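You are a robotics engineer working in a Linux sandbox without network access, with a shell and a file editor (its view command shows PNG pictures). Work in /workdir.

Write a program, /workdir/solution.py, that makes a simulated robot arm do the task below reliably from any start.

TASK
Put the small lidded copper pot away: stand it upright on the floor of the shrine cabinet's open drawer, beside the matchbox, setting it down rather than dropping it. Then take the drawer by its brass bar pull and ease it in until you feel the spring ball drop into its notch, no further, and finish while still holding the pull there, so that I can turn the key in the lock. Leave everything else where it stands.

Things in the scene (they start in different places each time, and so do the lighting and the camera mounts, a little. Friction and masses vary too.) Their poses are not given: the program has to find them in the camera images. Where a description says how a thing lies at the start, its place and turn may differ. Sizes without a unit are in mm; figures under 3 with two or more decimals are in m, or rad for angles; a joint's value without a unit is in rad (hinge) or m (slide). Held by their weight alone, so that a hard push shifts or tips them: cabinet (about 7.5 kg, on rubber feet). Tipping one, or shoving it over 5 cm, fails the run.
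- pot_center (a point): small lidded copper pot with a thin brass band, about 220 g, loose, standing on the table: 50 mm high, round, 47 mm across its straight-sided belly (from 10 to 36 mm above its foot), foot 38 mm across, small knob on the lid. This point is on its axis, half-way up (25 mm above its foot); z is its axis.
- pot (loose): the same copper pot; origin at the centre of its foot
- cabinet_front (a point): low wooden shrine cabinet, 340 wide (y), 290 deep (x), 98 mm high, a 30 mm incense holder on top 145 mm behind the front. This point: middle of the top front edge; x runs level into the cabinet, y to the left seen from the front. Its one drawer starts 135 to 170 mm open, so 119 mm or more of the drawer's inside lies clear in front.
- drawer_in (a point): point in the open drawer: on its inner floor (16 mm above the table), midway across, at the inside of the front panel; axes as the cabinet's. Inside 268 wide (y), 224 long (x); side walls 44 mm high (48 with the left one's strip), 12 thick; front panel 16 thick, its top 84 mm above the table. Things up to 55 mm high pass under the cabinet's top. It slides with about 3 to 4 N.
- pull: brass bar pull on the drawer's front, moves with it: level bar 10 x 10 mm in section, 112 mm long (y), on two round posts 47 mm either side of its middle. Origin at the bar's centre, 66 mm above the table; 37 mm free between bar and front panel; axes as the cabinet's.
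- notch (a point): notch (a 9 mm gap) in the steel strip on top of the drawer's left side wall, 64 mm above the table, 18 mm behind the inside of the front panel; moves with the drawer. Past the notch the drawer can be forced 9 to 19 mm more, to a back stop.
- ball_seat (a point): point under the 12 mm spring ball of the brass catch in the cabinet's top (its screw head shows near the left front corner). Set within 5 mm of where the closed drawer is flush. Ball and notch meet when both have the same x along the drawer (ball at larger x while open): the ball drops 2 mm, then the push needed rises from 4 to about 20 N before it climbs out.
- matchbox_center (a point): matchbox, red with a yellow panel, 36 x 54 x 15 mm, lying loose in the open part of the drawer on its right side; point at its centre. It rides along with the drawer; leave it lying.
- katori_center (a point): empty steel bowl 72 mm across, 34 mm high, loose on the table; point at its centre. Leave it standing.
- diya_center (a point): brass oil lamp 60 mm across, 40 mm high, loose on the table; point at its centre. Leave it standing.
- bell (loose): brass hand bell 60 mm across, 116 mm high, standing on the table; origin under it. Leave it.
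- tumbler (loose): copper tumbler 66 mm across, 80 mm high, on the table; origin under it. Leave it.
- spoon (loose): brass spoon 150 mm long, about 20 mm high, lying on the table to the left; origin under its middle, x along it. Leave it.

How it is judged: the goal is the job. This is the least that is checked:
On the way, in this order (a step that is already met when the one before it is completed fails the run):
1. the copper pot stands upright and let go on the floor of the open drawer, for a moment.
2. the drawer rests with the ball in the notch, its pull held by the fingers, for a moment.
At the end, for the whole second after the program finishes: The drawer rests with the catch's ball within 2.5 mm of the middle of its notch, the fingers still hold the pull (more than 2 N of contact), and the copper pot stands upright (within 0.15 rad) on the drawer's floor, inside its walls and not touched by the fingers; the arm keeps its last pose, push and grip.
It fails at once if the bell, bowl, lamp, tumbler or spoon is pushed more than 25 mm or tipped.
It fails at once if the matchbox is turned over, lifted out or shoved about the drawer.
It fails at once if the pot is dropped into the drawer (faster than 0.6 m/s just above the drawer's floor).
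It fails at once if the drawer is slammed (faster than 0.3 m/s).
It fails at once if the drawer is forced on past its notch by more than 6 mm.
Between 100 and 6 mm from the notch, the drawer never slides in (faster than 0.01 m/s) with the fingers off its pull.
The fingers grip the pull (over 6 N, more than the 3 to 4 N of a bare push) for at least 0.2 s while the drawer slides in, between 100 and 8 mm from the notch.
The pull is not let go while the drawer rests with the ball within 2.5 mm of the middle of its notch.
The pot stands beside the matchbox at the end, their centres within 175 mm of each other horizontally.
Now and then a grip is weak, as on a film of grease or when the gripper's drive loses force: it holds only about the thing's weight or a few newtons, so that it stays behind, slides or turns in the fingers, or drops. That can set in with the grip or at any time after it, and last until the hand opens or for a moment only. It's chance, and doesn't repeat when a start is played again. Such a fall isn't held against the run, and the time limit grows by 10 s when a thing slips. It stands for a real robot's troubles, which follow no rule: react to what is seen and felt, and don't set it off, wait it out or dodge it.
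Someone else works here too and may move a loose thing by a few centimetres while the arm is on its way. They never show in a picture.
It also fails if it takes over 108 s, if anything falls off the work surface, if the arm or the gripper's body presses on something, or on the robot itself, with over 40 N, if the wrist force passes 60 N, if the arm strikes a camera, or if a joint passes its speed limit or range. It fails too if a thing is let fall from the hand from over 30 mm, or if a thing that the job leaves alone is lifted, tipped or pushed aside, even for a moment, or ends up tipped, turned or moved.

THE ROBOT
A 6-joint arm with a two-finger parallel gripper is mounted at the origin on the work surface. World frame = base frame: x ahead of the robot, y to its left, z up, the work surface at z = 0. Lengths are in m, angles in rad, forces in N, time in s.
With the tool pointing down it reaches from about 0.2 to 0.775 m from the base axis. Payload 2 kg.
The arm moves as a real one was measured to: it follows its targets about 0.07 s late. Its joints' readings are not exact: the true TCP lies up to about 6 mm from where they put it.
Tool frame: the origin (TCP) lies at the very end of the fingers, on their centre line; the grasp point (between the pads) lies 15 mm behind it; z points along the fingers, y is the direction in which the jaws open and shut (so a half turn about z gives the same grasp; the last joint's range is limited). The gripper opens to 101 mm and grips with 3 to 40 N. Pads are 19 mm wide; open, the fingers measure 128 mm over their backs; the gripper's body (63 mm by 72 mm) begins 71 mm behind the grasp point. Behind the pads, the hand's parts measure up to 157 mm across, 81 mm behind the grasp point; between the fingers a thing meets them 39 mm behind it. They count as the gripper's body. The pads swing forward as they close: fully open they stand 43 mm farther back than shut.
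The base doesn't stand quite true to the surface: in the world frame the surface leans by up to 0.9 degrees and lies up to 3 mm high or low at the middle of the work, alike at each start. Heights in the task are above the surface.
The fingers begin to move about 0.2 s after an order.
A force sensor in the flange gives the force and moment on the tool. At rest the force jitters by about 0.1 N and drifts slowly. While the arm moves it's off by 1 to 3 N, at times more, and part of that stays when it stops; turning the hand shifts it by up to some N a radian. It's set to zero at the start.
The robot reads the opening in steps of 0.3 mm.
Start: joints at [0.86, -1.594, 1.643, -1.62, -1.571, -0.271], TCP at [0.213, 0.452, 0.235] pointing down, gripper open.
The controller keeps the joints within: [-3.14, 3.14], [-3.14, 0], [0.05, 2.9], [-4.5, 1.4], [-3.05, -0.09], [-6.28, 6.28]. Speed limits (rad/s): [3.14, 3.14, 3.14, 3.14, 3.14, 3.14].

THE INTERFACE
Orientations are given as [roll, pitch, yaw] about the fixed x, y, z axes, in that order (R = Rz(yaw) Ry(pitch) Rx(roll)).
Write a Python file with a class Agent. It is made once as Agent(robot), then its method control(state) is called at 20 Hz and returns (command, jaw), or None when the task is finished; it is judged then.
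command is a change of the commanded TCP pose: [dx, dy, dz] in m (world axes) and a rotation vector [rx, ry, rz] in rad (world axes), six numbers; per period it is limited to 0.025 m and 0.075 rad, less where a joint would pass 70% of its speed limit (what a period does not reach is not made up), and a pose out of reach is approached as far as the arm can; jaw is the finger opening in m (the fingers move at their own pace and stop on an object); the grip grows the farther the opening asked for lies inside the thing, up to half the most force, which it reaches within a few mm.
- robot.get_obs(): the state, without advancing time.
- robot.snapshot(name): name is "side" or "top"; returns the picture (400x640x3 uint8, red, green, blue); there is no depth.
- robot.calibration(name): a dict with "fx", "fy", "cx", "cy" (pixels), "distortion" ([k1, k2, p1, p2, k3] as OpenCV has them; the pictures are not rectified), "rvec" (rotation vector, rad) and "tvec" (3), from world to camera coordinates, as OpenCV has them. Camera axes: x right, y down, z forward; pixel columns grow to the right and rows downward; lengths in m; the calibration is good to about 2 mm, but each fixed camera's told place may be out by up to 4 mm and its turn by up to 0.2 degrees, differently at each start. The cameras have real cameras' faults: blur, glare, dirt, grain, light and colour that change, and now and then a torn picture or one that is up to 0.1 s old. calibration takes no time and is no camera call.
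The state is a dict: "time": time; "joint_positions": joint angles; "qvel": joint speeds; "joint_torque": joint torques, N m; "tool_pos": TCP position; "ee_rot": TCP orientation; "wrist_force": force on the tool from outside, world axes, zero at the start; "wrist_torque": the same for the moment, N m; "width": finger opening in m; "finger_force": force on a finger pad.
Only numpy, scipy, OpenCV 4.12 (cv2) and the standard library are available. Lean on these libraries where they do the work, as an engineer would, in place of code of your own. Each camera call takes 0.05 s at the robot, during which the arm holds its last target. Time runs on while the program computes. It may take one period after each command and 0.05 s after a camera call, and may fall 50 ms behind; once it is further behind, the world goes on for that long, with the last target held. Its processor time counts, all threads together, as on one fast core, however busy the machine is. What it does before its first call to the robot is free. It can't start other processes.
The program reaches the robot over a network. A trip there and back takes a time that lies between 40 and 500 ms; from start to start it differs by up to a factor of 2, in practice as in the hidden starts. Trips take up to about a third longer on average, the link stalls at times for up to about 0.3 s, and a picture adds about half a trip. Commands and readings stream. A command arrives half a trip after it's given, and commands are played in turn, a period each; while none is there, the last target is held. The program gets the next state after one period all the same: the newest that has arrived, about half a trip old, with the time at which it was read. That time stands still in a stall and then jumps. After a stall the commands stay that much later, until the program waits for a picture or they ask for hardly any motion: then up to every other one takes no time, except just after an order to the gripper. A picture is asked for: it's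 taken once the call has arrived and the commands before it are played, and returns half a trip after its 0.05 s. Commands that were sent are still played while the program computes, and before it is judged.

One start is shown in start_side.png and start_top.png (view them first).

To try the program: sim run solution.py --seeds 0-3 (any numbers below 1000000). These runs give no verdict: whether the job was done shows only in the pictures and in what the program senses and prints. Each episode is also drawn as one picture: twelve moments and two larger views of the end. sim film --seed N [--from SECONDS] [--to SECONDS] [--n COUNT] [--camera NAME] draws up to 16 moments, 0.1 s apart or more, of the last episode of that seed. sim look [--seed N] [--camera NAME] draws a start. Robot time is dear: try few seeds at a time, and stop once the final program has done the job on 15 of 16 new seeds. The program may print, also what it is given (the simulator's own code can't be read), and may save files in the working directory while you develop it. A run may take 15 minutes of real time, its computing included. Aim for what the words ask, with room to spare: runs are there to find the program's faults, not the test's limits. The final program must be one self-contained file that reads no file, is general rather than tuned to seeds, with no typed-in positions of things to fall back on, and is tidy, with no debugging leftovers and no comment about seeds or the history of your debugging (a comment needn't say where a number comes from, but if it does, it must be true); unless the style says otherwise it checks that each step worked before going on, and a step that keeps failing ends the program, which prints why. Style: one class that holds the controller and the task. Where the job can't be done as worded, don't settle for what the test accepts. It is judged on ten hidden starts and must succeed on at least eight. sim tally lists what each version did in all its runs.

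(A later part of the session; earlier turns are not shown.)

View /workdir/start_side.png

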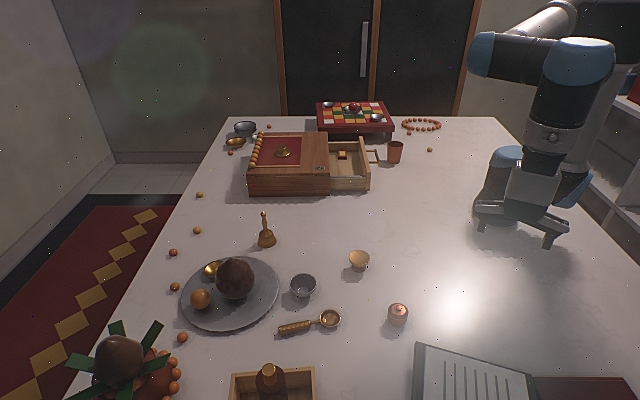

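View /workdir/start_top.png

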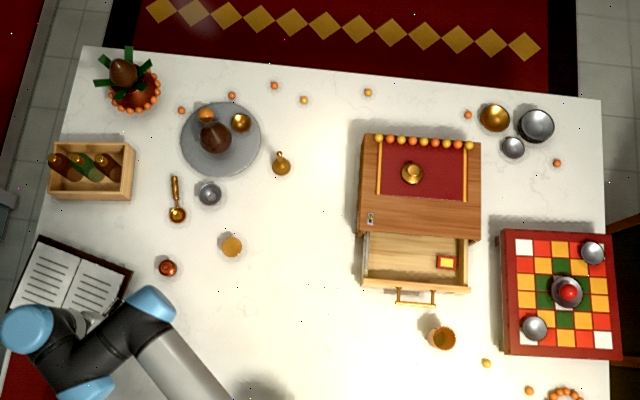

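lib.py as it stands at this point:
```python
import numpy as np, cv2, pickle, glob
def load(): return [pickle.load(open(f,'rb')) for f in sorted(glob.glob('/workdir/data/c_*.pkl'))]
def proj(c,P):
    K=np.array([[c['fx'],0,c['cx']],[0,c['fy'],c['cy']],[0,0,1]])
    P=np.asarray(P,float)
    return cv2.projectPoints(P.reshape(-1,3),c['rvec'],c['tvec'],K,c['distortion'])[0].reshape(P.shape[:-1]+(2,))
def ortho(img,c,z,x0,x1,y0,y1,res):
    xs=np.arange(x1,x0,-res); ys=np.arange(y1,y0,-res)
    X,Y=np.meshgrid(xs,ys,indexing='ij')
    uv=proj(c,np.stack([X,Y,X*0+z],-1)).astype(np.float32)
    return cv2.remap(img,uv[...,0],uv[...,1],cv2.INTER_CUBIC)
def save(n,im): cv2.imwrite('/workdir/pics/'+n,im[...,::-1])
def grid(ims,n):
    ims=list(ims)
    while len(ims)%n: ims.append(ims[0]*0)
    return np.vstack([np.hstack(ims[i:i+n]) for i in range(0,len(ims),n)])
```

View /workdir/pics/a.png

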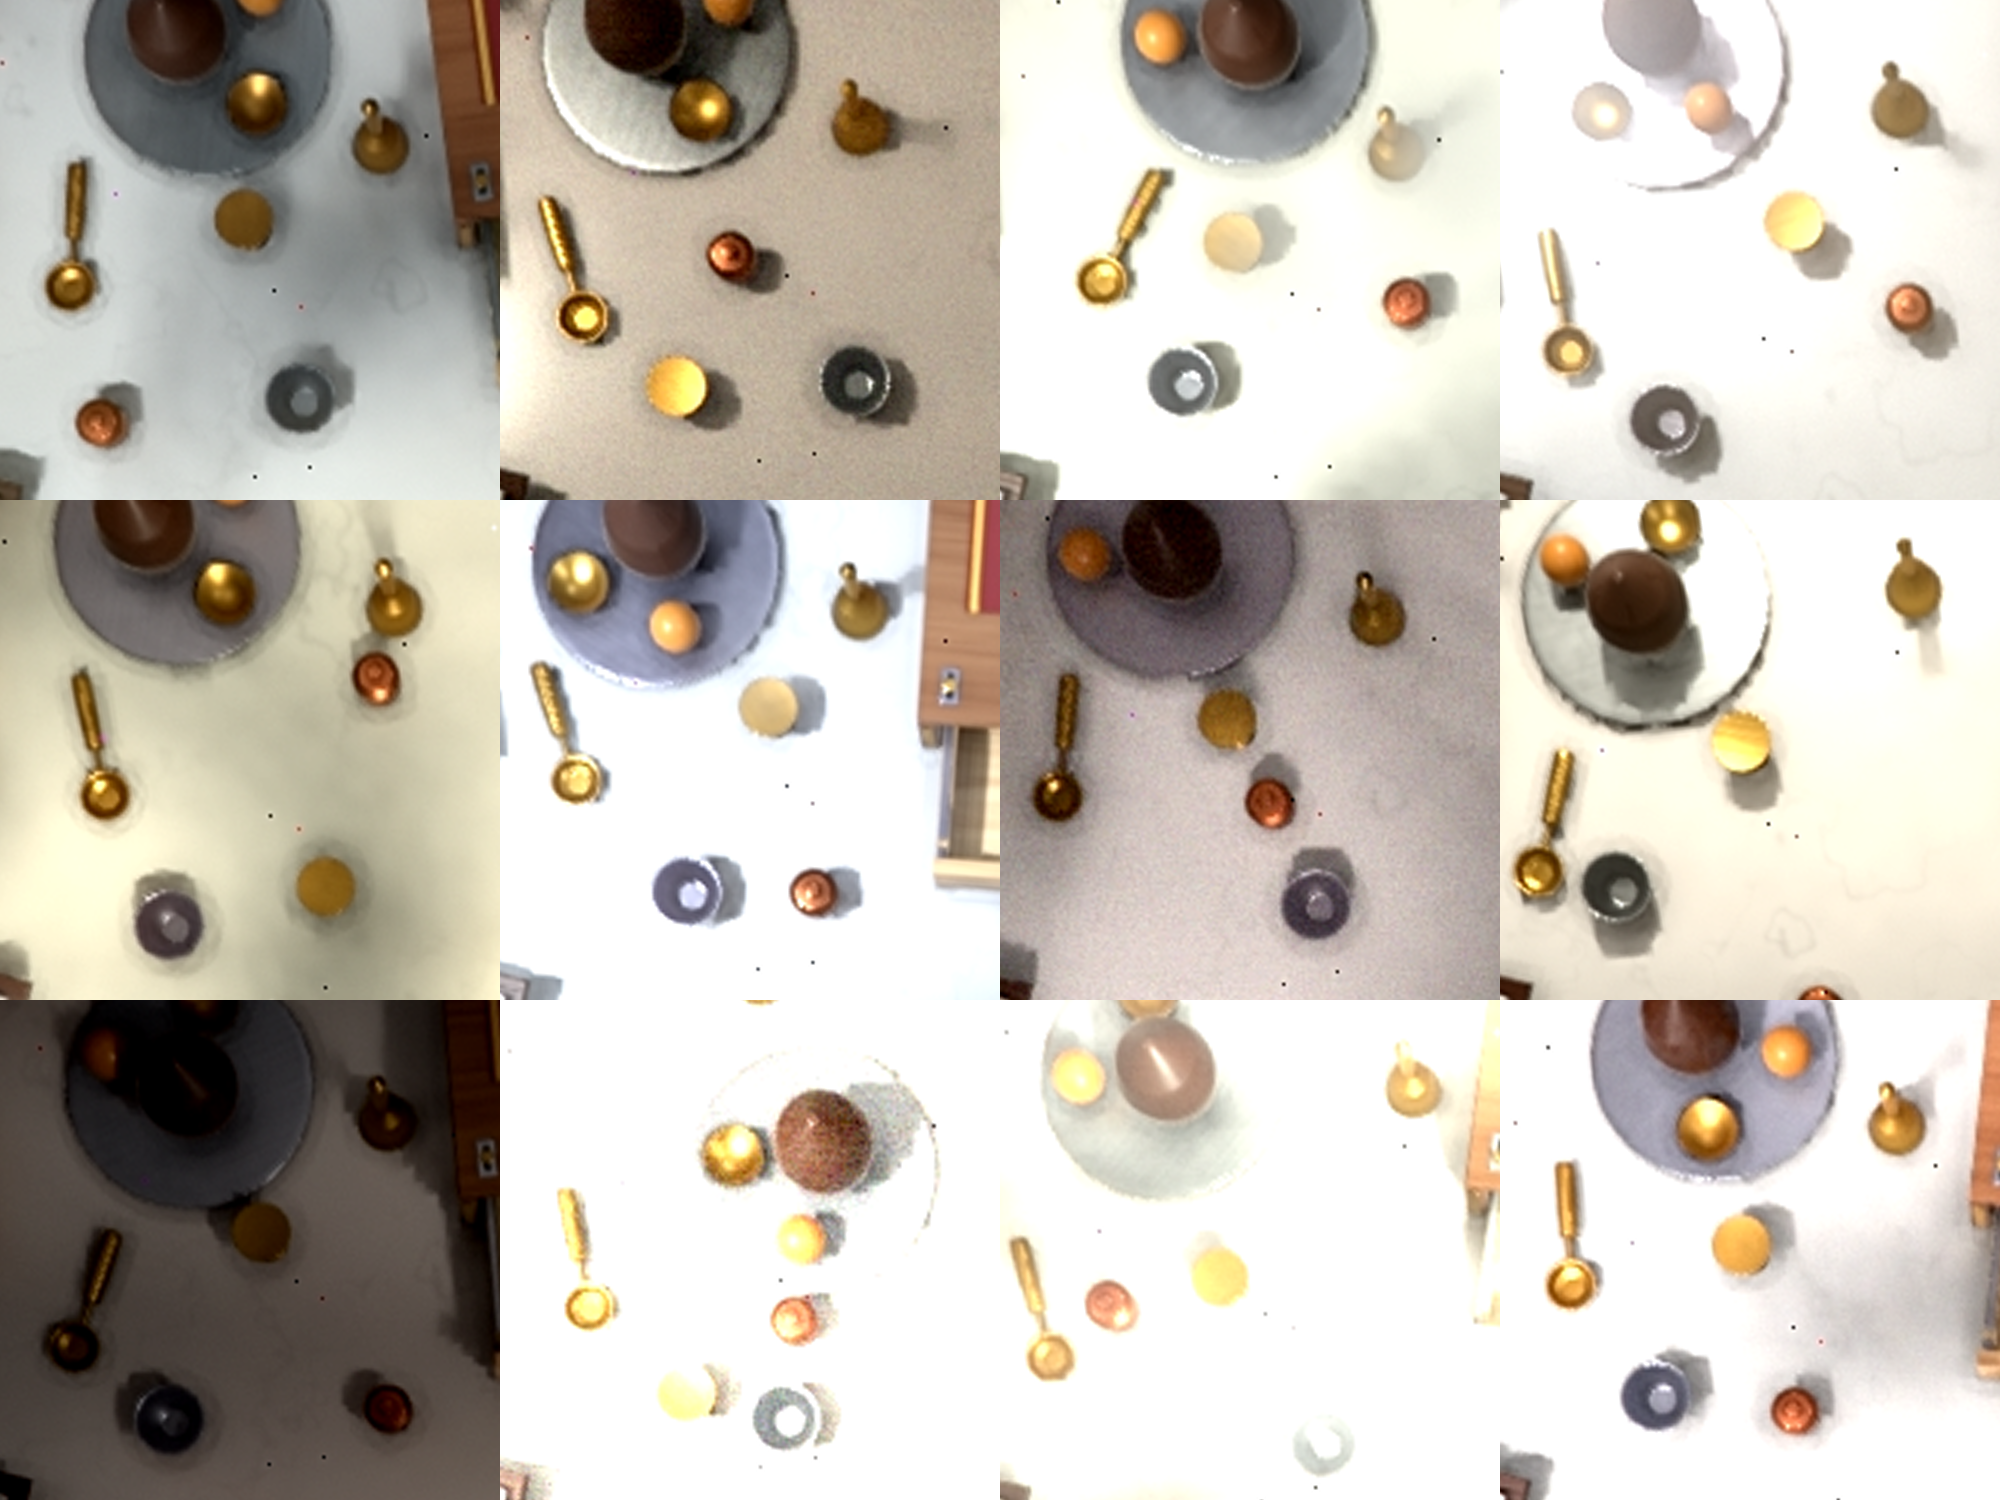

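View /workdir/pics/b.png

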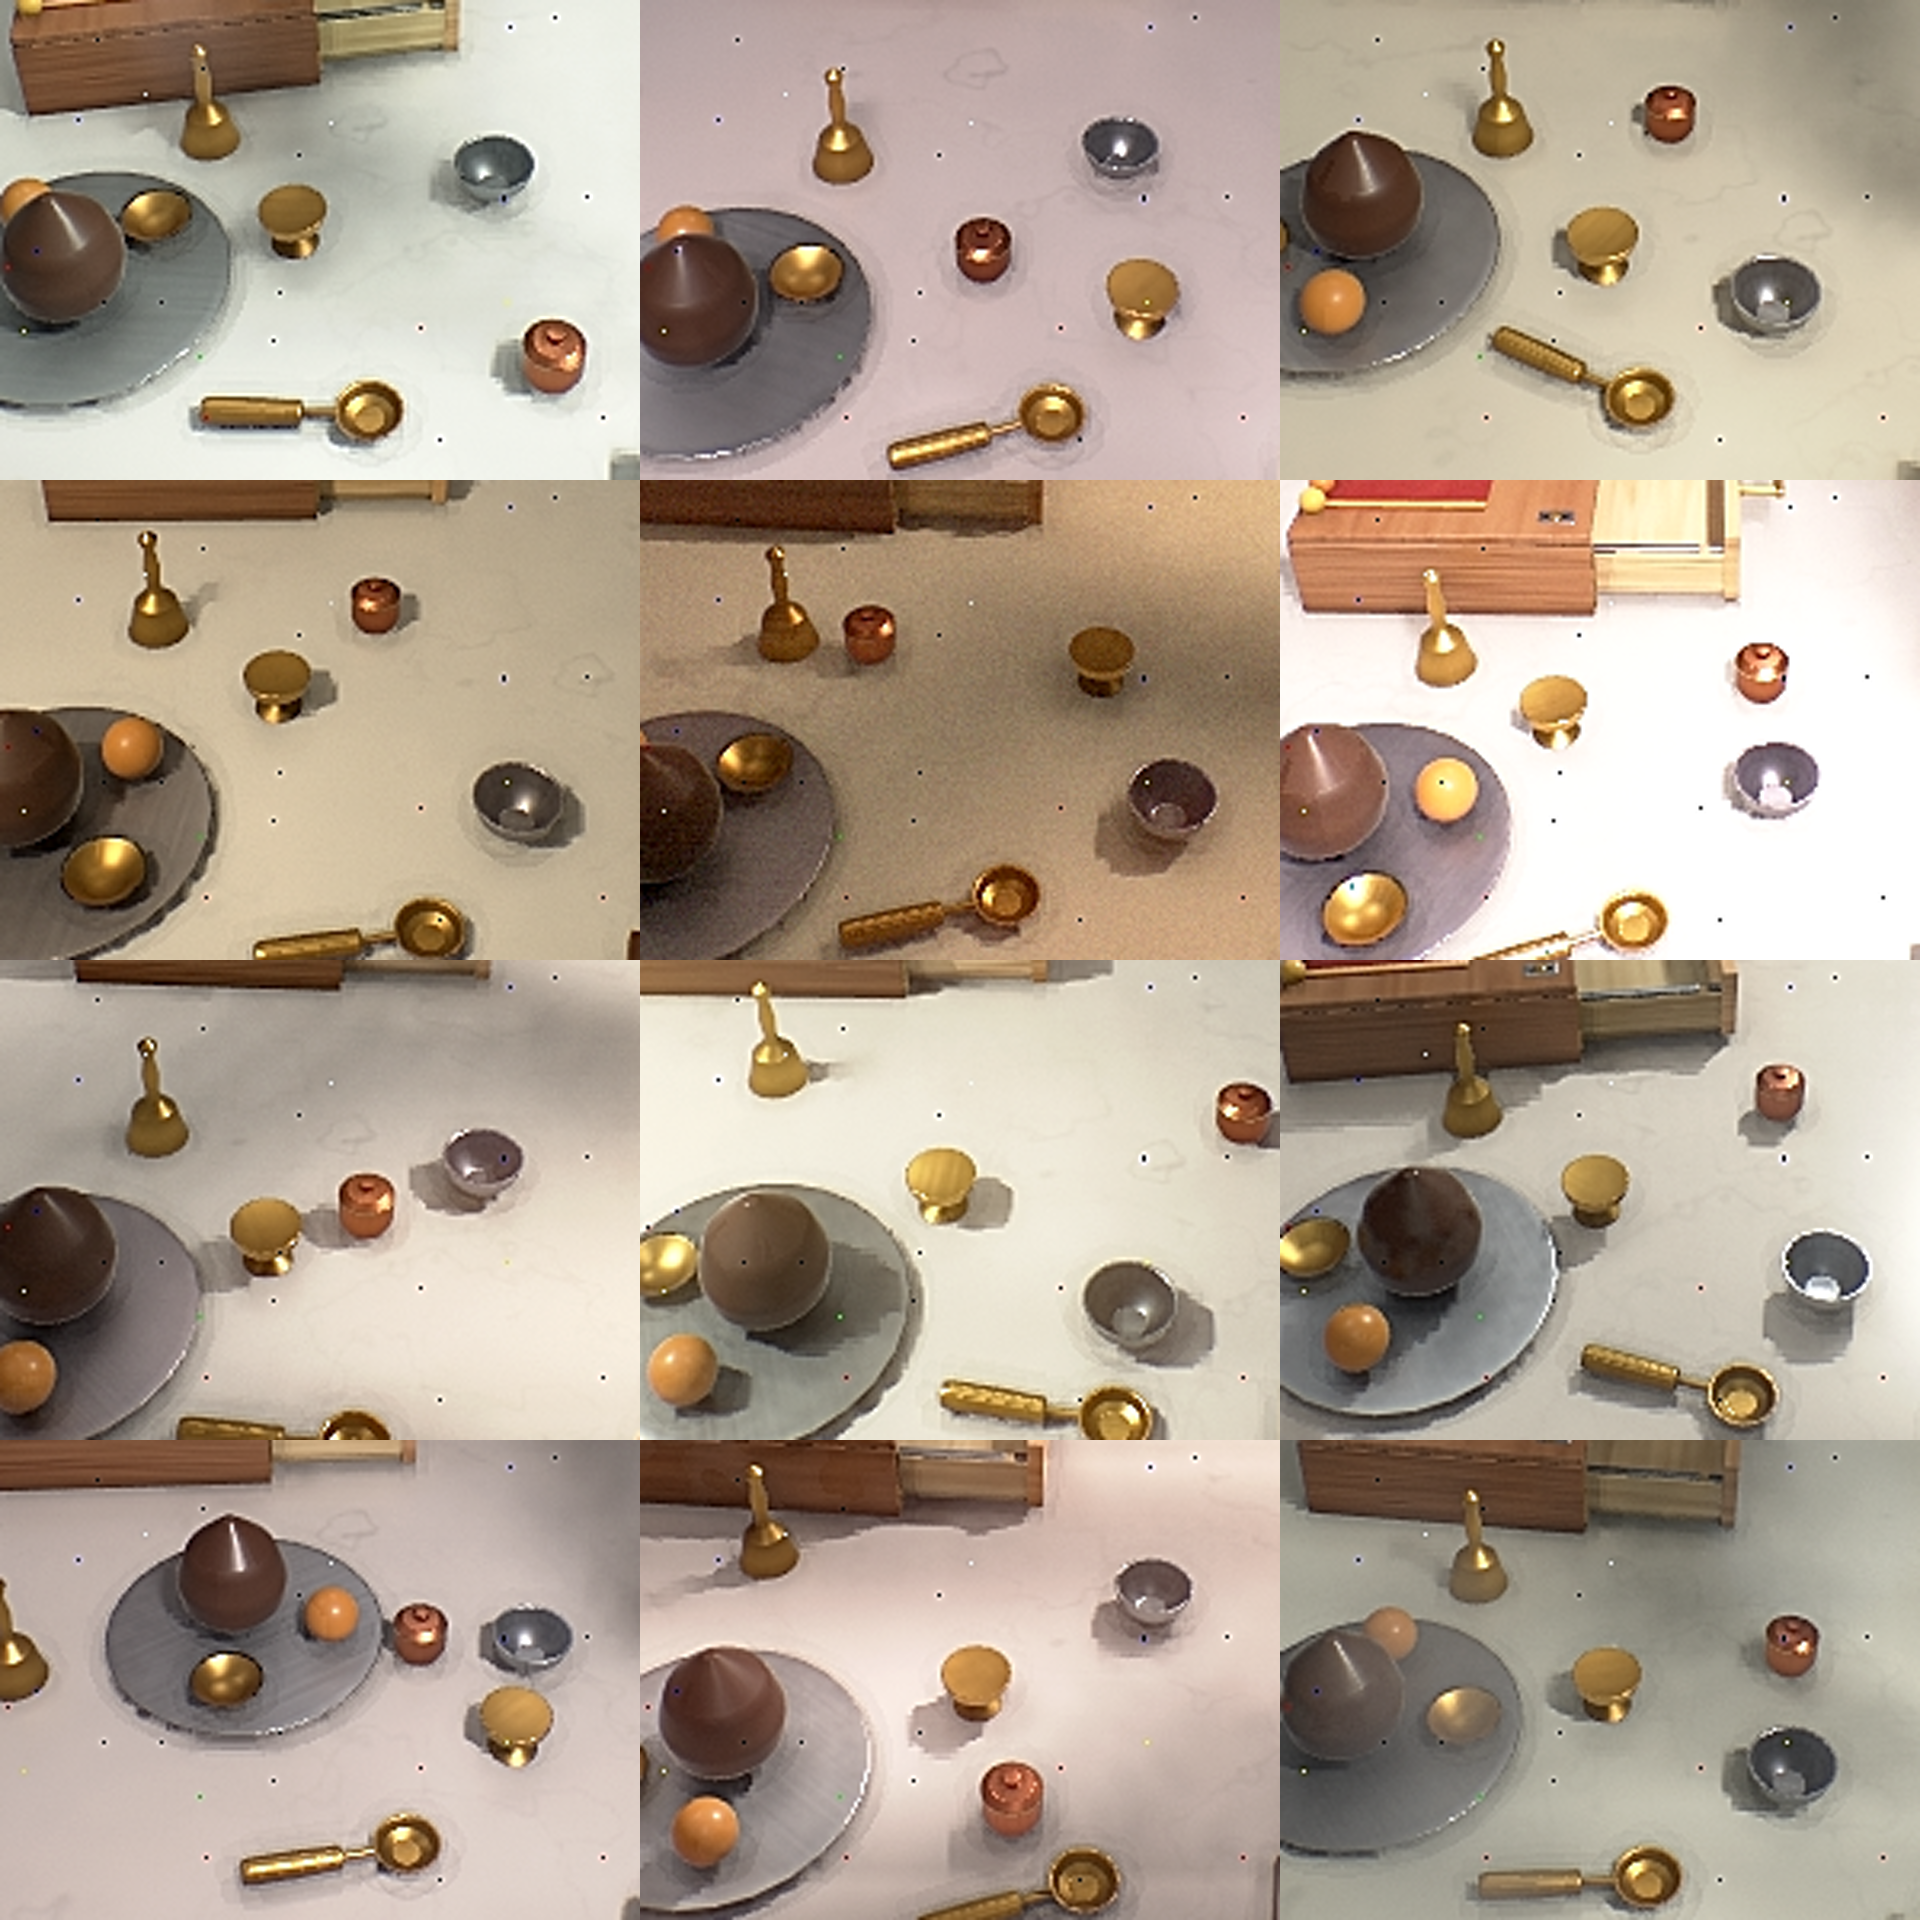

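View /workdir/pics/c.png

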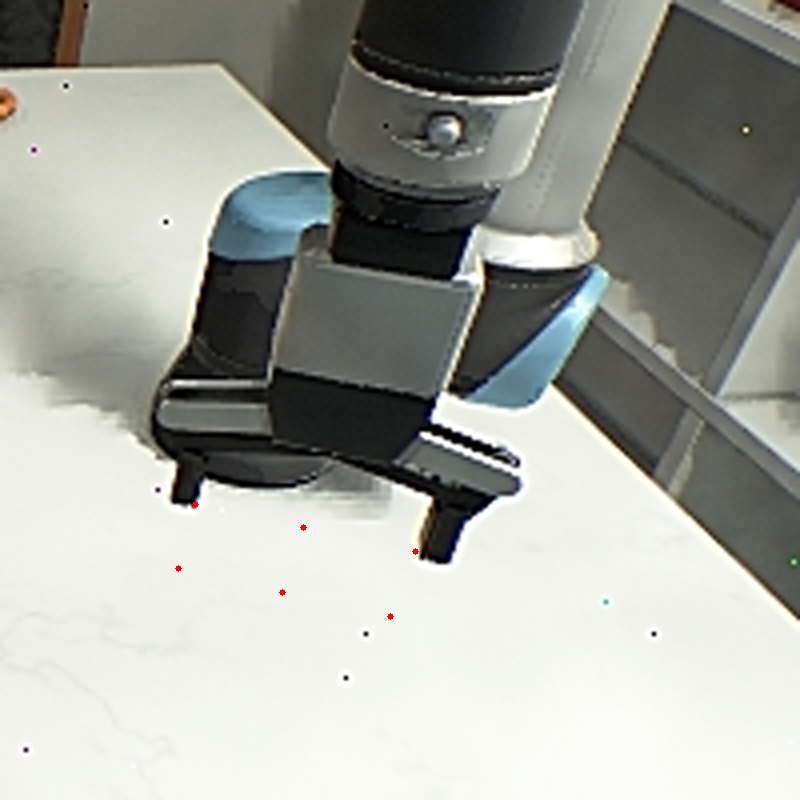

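```bash
cd /workdir; cat > per.py <<'E'
import numpy as np, cv2, time
from scipy import ndimage, optimize
from lib import *
def K(c): return np.array([[c['fx'],0,c['cx']],[0,c['fy'],c['cy']],[0,0,1]])
def plan(img,c,z,org,res,shape):
    R=cv2.Rodrigues(c['rvec'])[0]
    H=np.column_stack([R[:,0]*res,R[:,1]*res,R@[org[0],org[1],z]+c['tvec']])
    m=cv2.initUndistortRectifyMap(K(c),c['distortion'],np.linalg.inv(H),np.eye(3),shape,cv2.CV_32FC1)
    return cv2.remap(img,*m,cv2.INTER_LINEAR)
def feats(ims,c):
    im=np.mean([cv2.medianBlur(i,3) for i in ims],0).astype(np.float32)
    tab=plan(im,c,0,(.3,-.3),.01,(55,85)).reshape(-1,3)
    s=tab.sum(1); w=np.median(tab[s>=np.median(s)],0)
    im=im/w
    r,g,b=cv2.split(im); s=r+g+b+.25
    return cv2.merge([(r-g)/s,(g-b)/s,(r+g+b)/3])
if __name__=='__main__':
  D=load()
  for n in('top','side'):
    A=[];B=[]
    for d in D:
        f=feats(d[n][:2],d['cal'][n]); p=plan(f,d['cal'][n],.025,(.2,-.45),.0025,(280,440))
        A.append(np.clip(np.dstack([(p[...,0]-p[...,1])*600+60,(p[...,0]+p[...,1])*400,p[...,2]*100]),0,255).astype(np.uint8))
    save(n+'.png',grid(A,6))
E
python3 per.py
```

View /workdir/pics/top.png

View /workdir/pics/side.png

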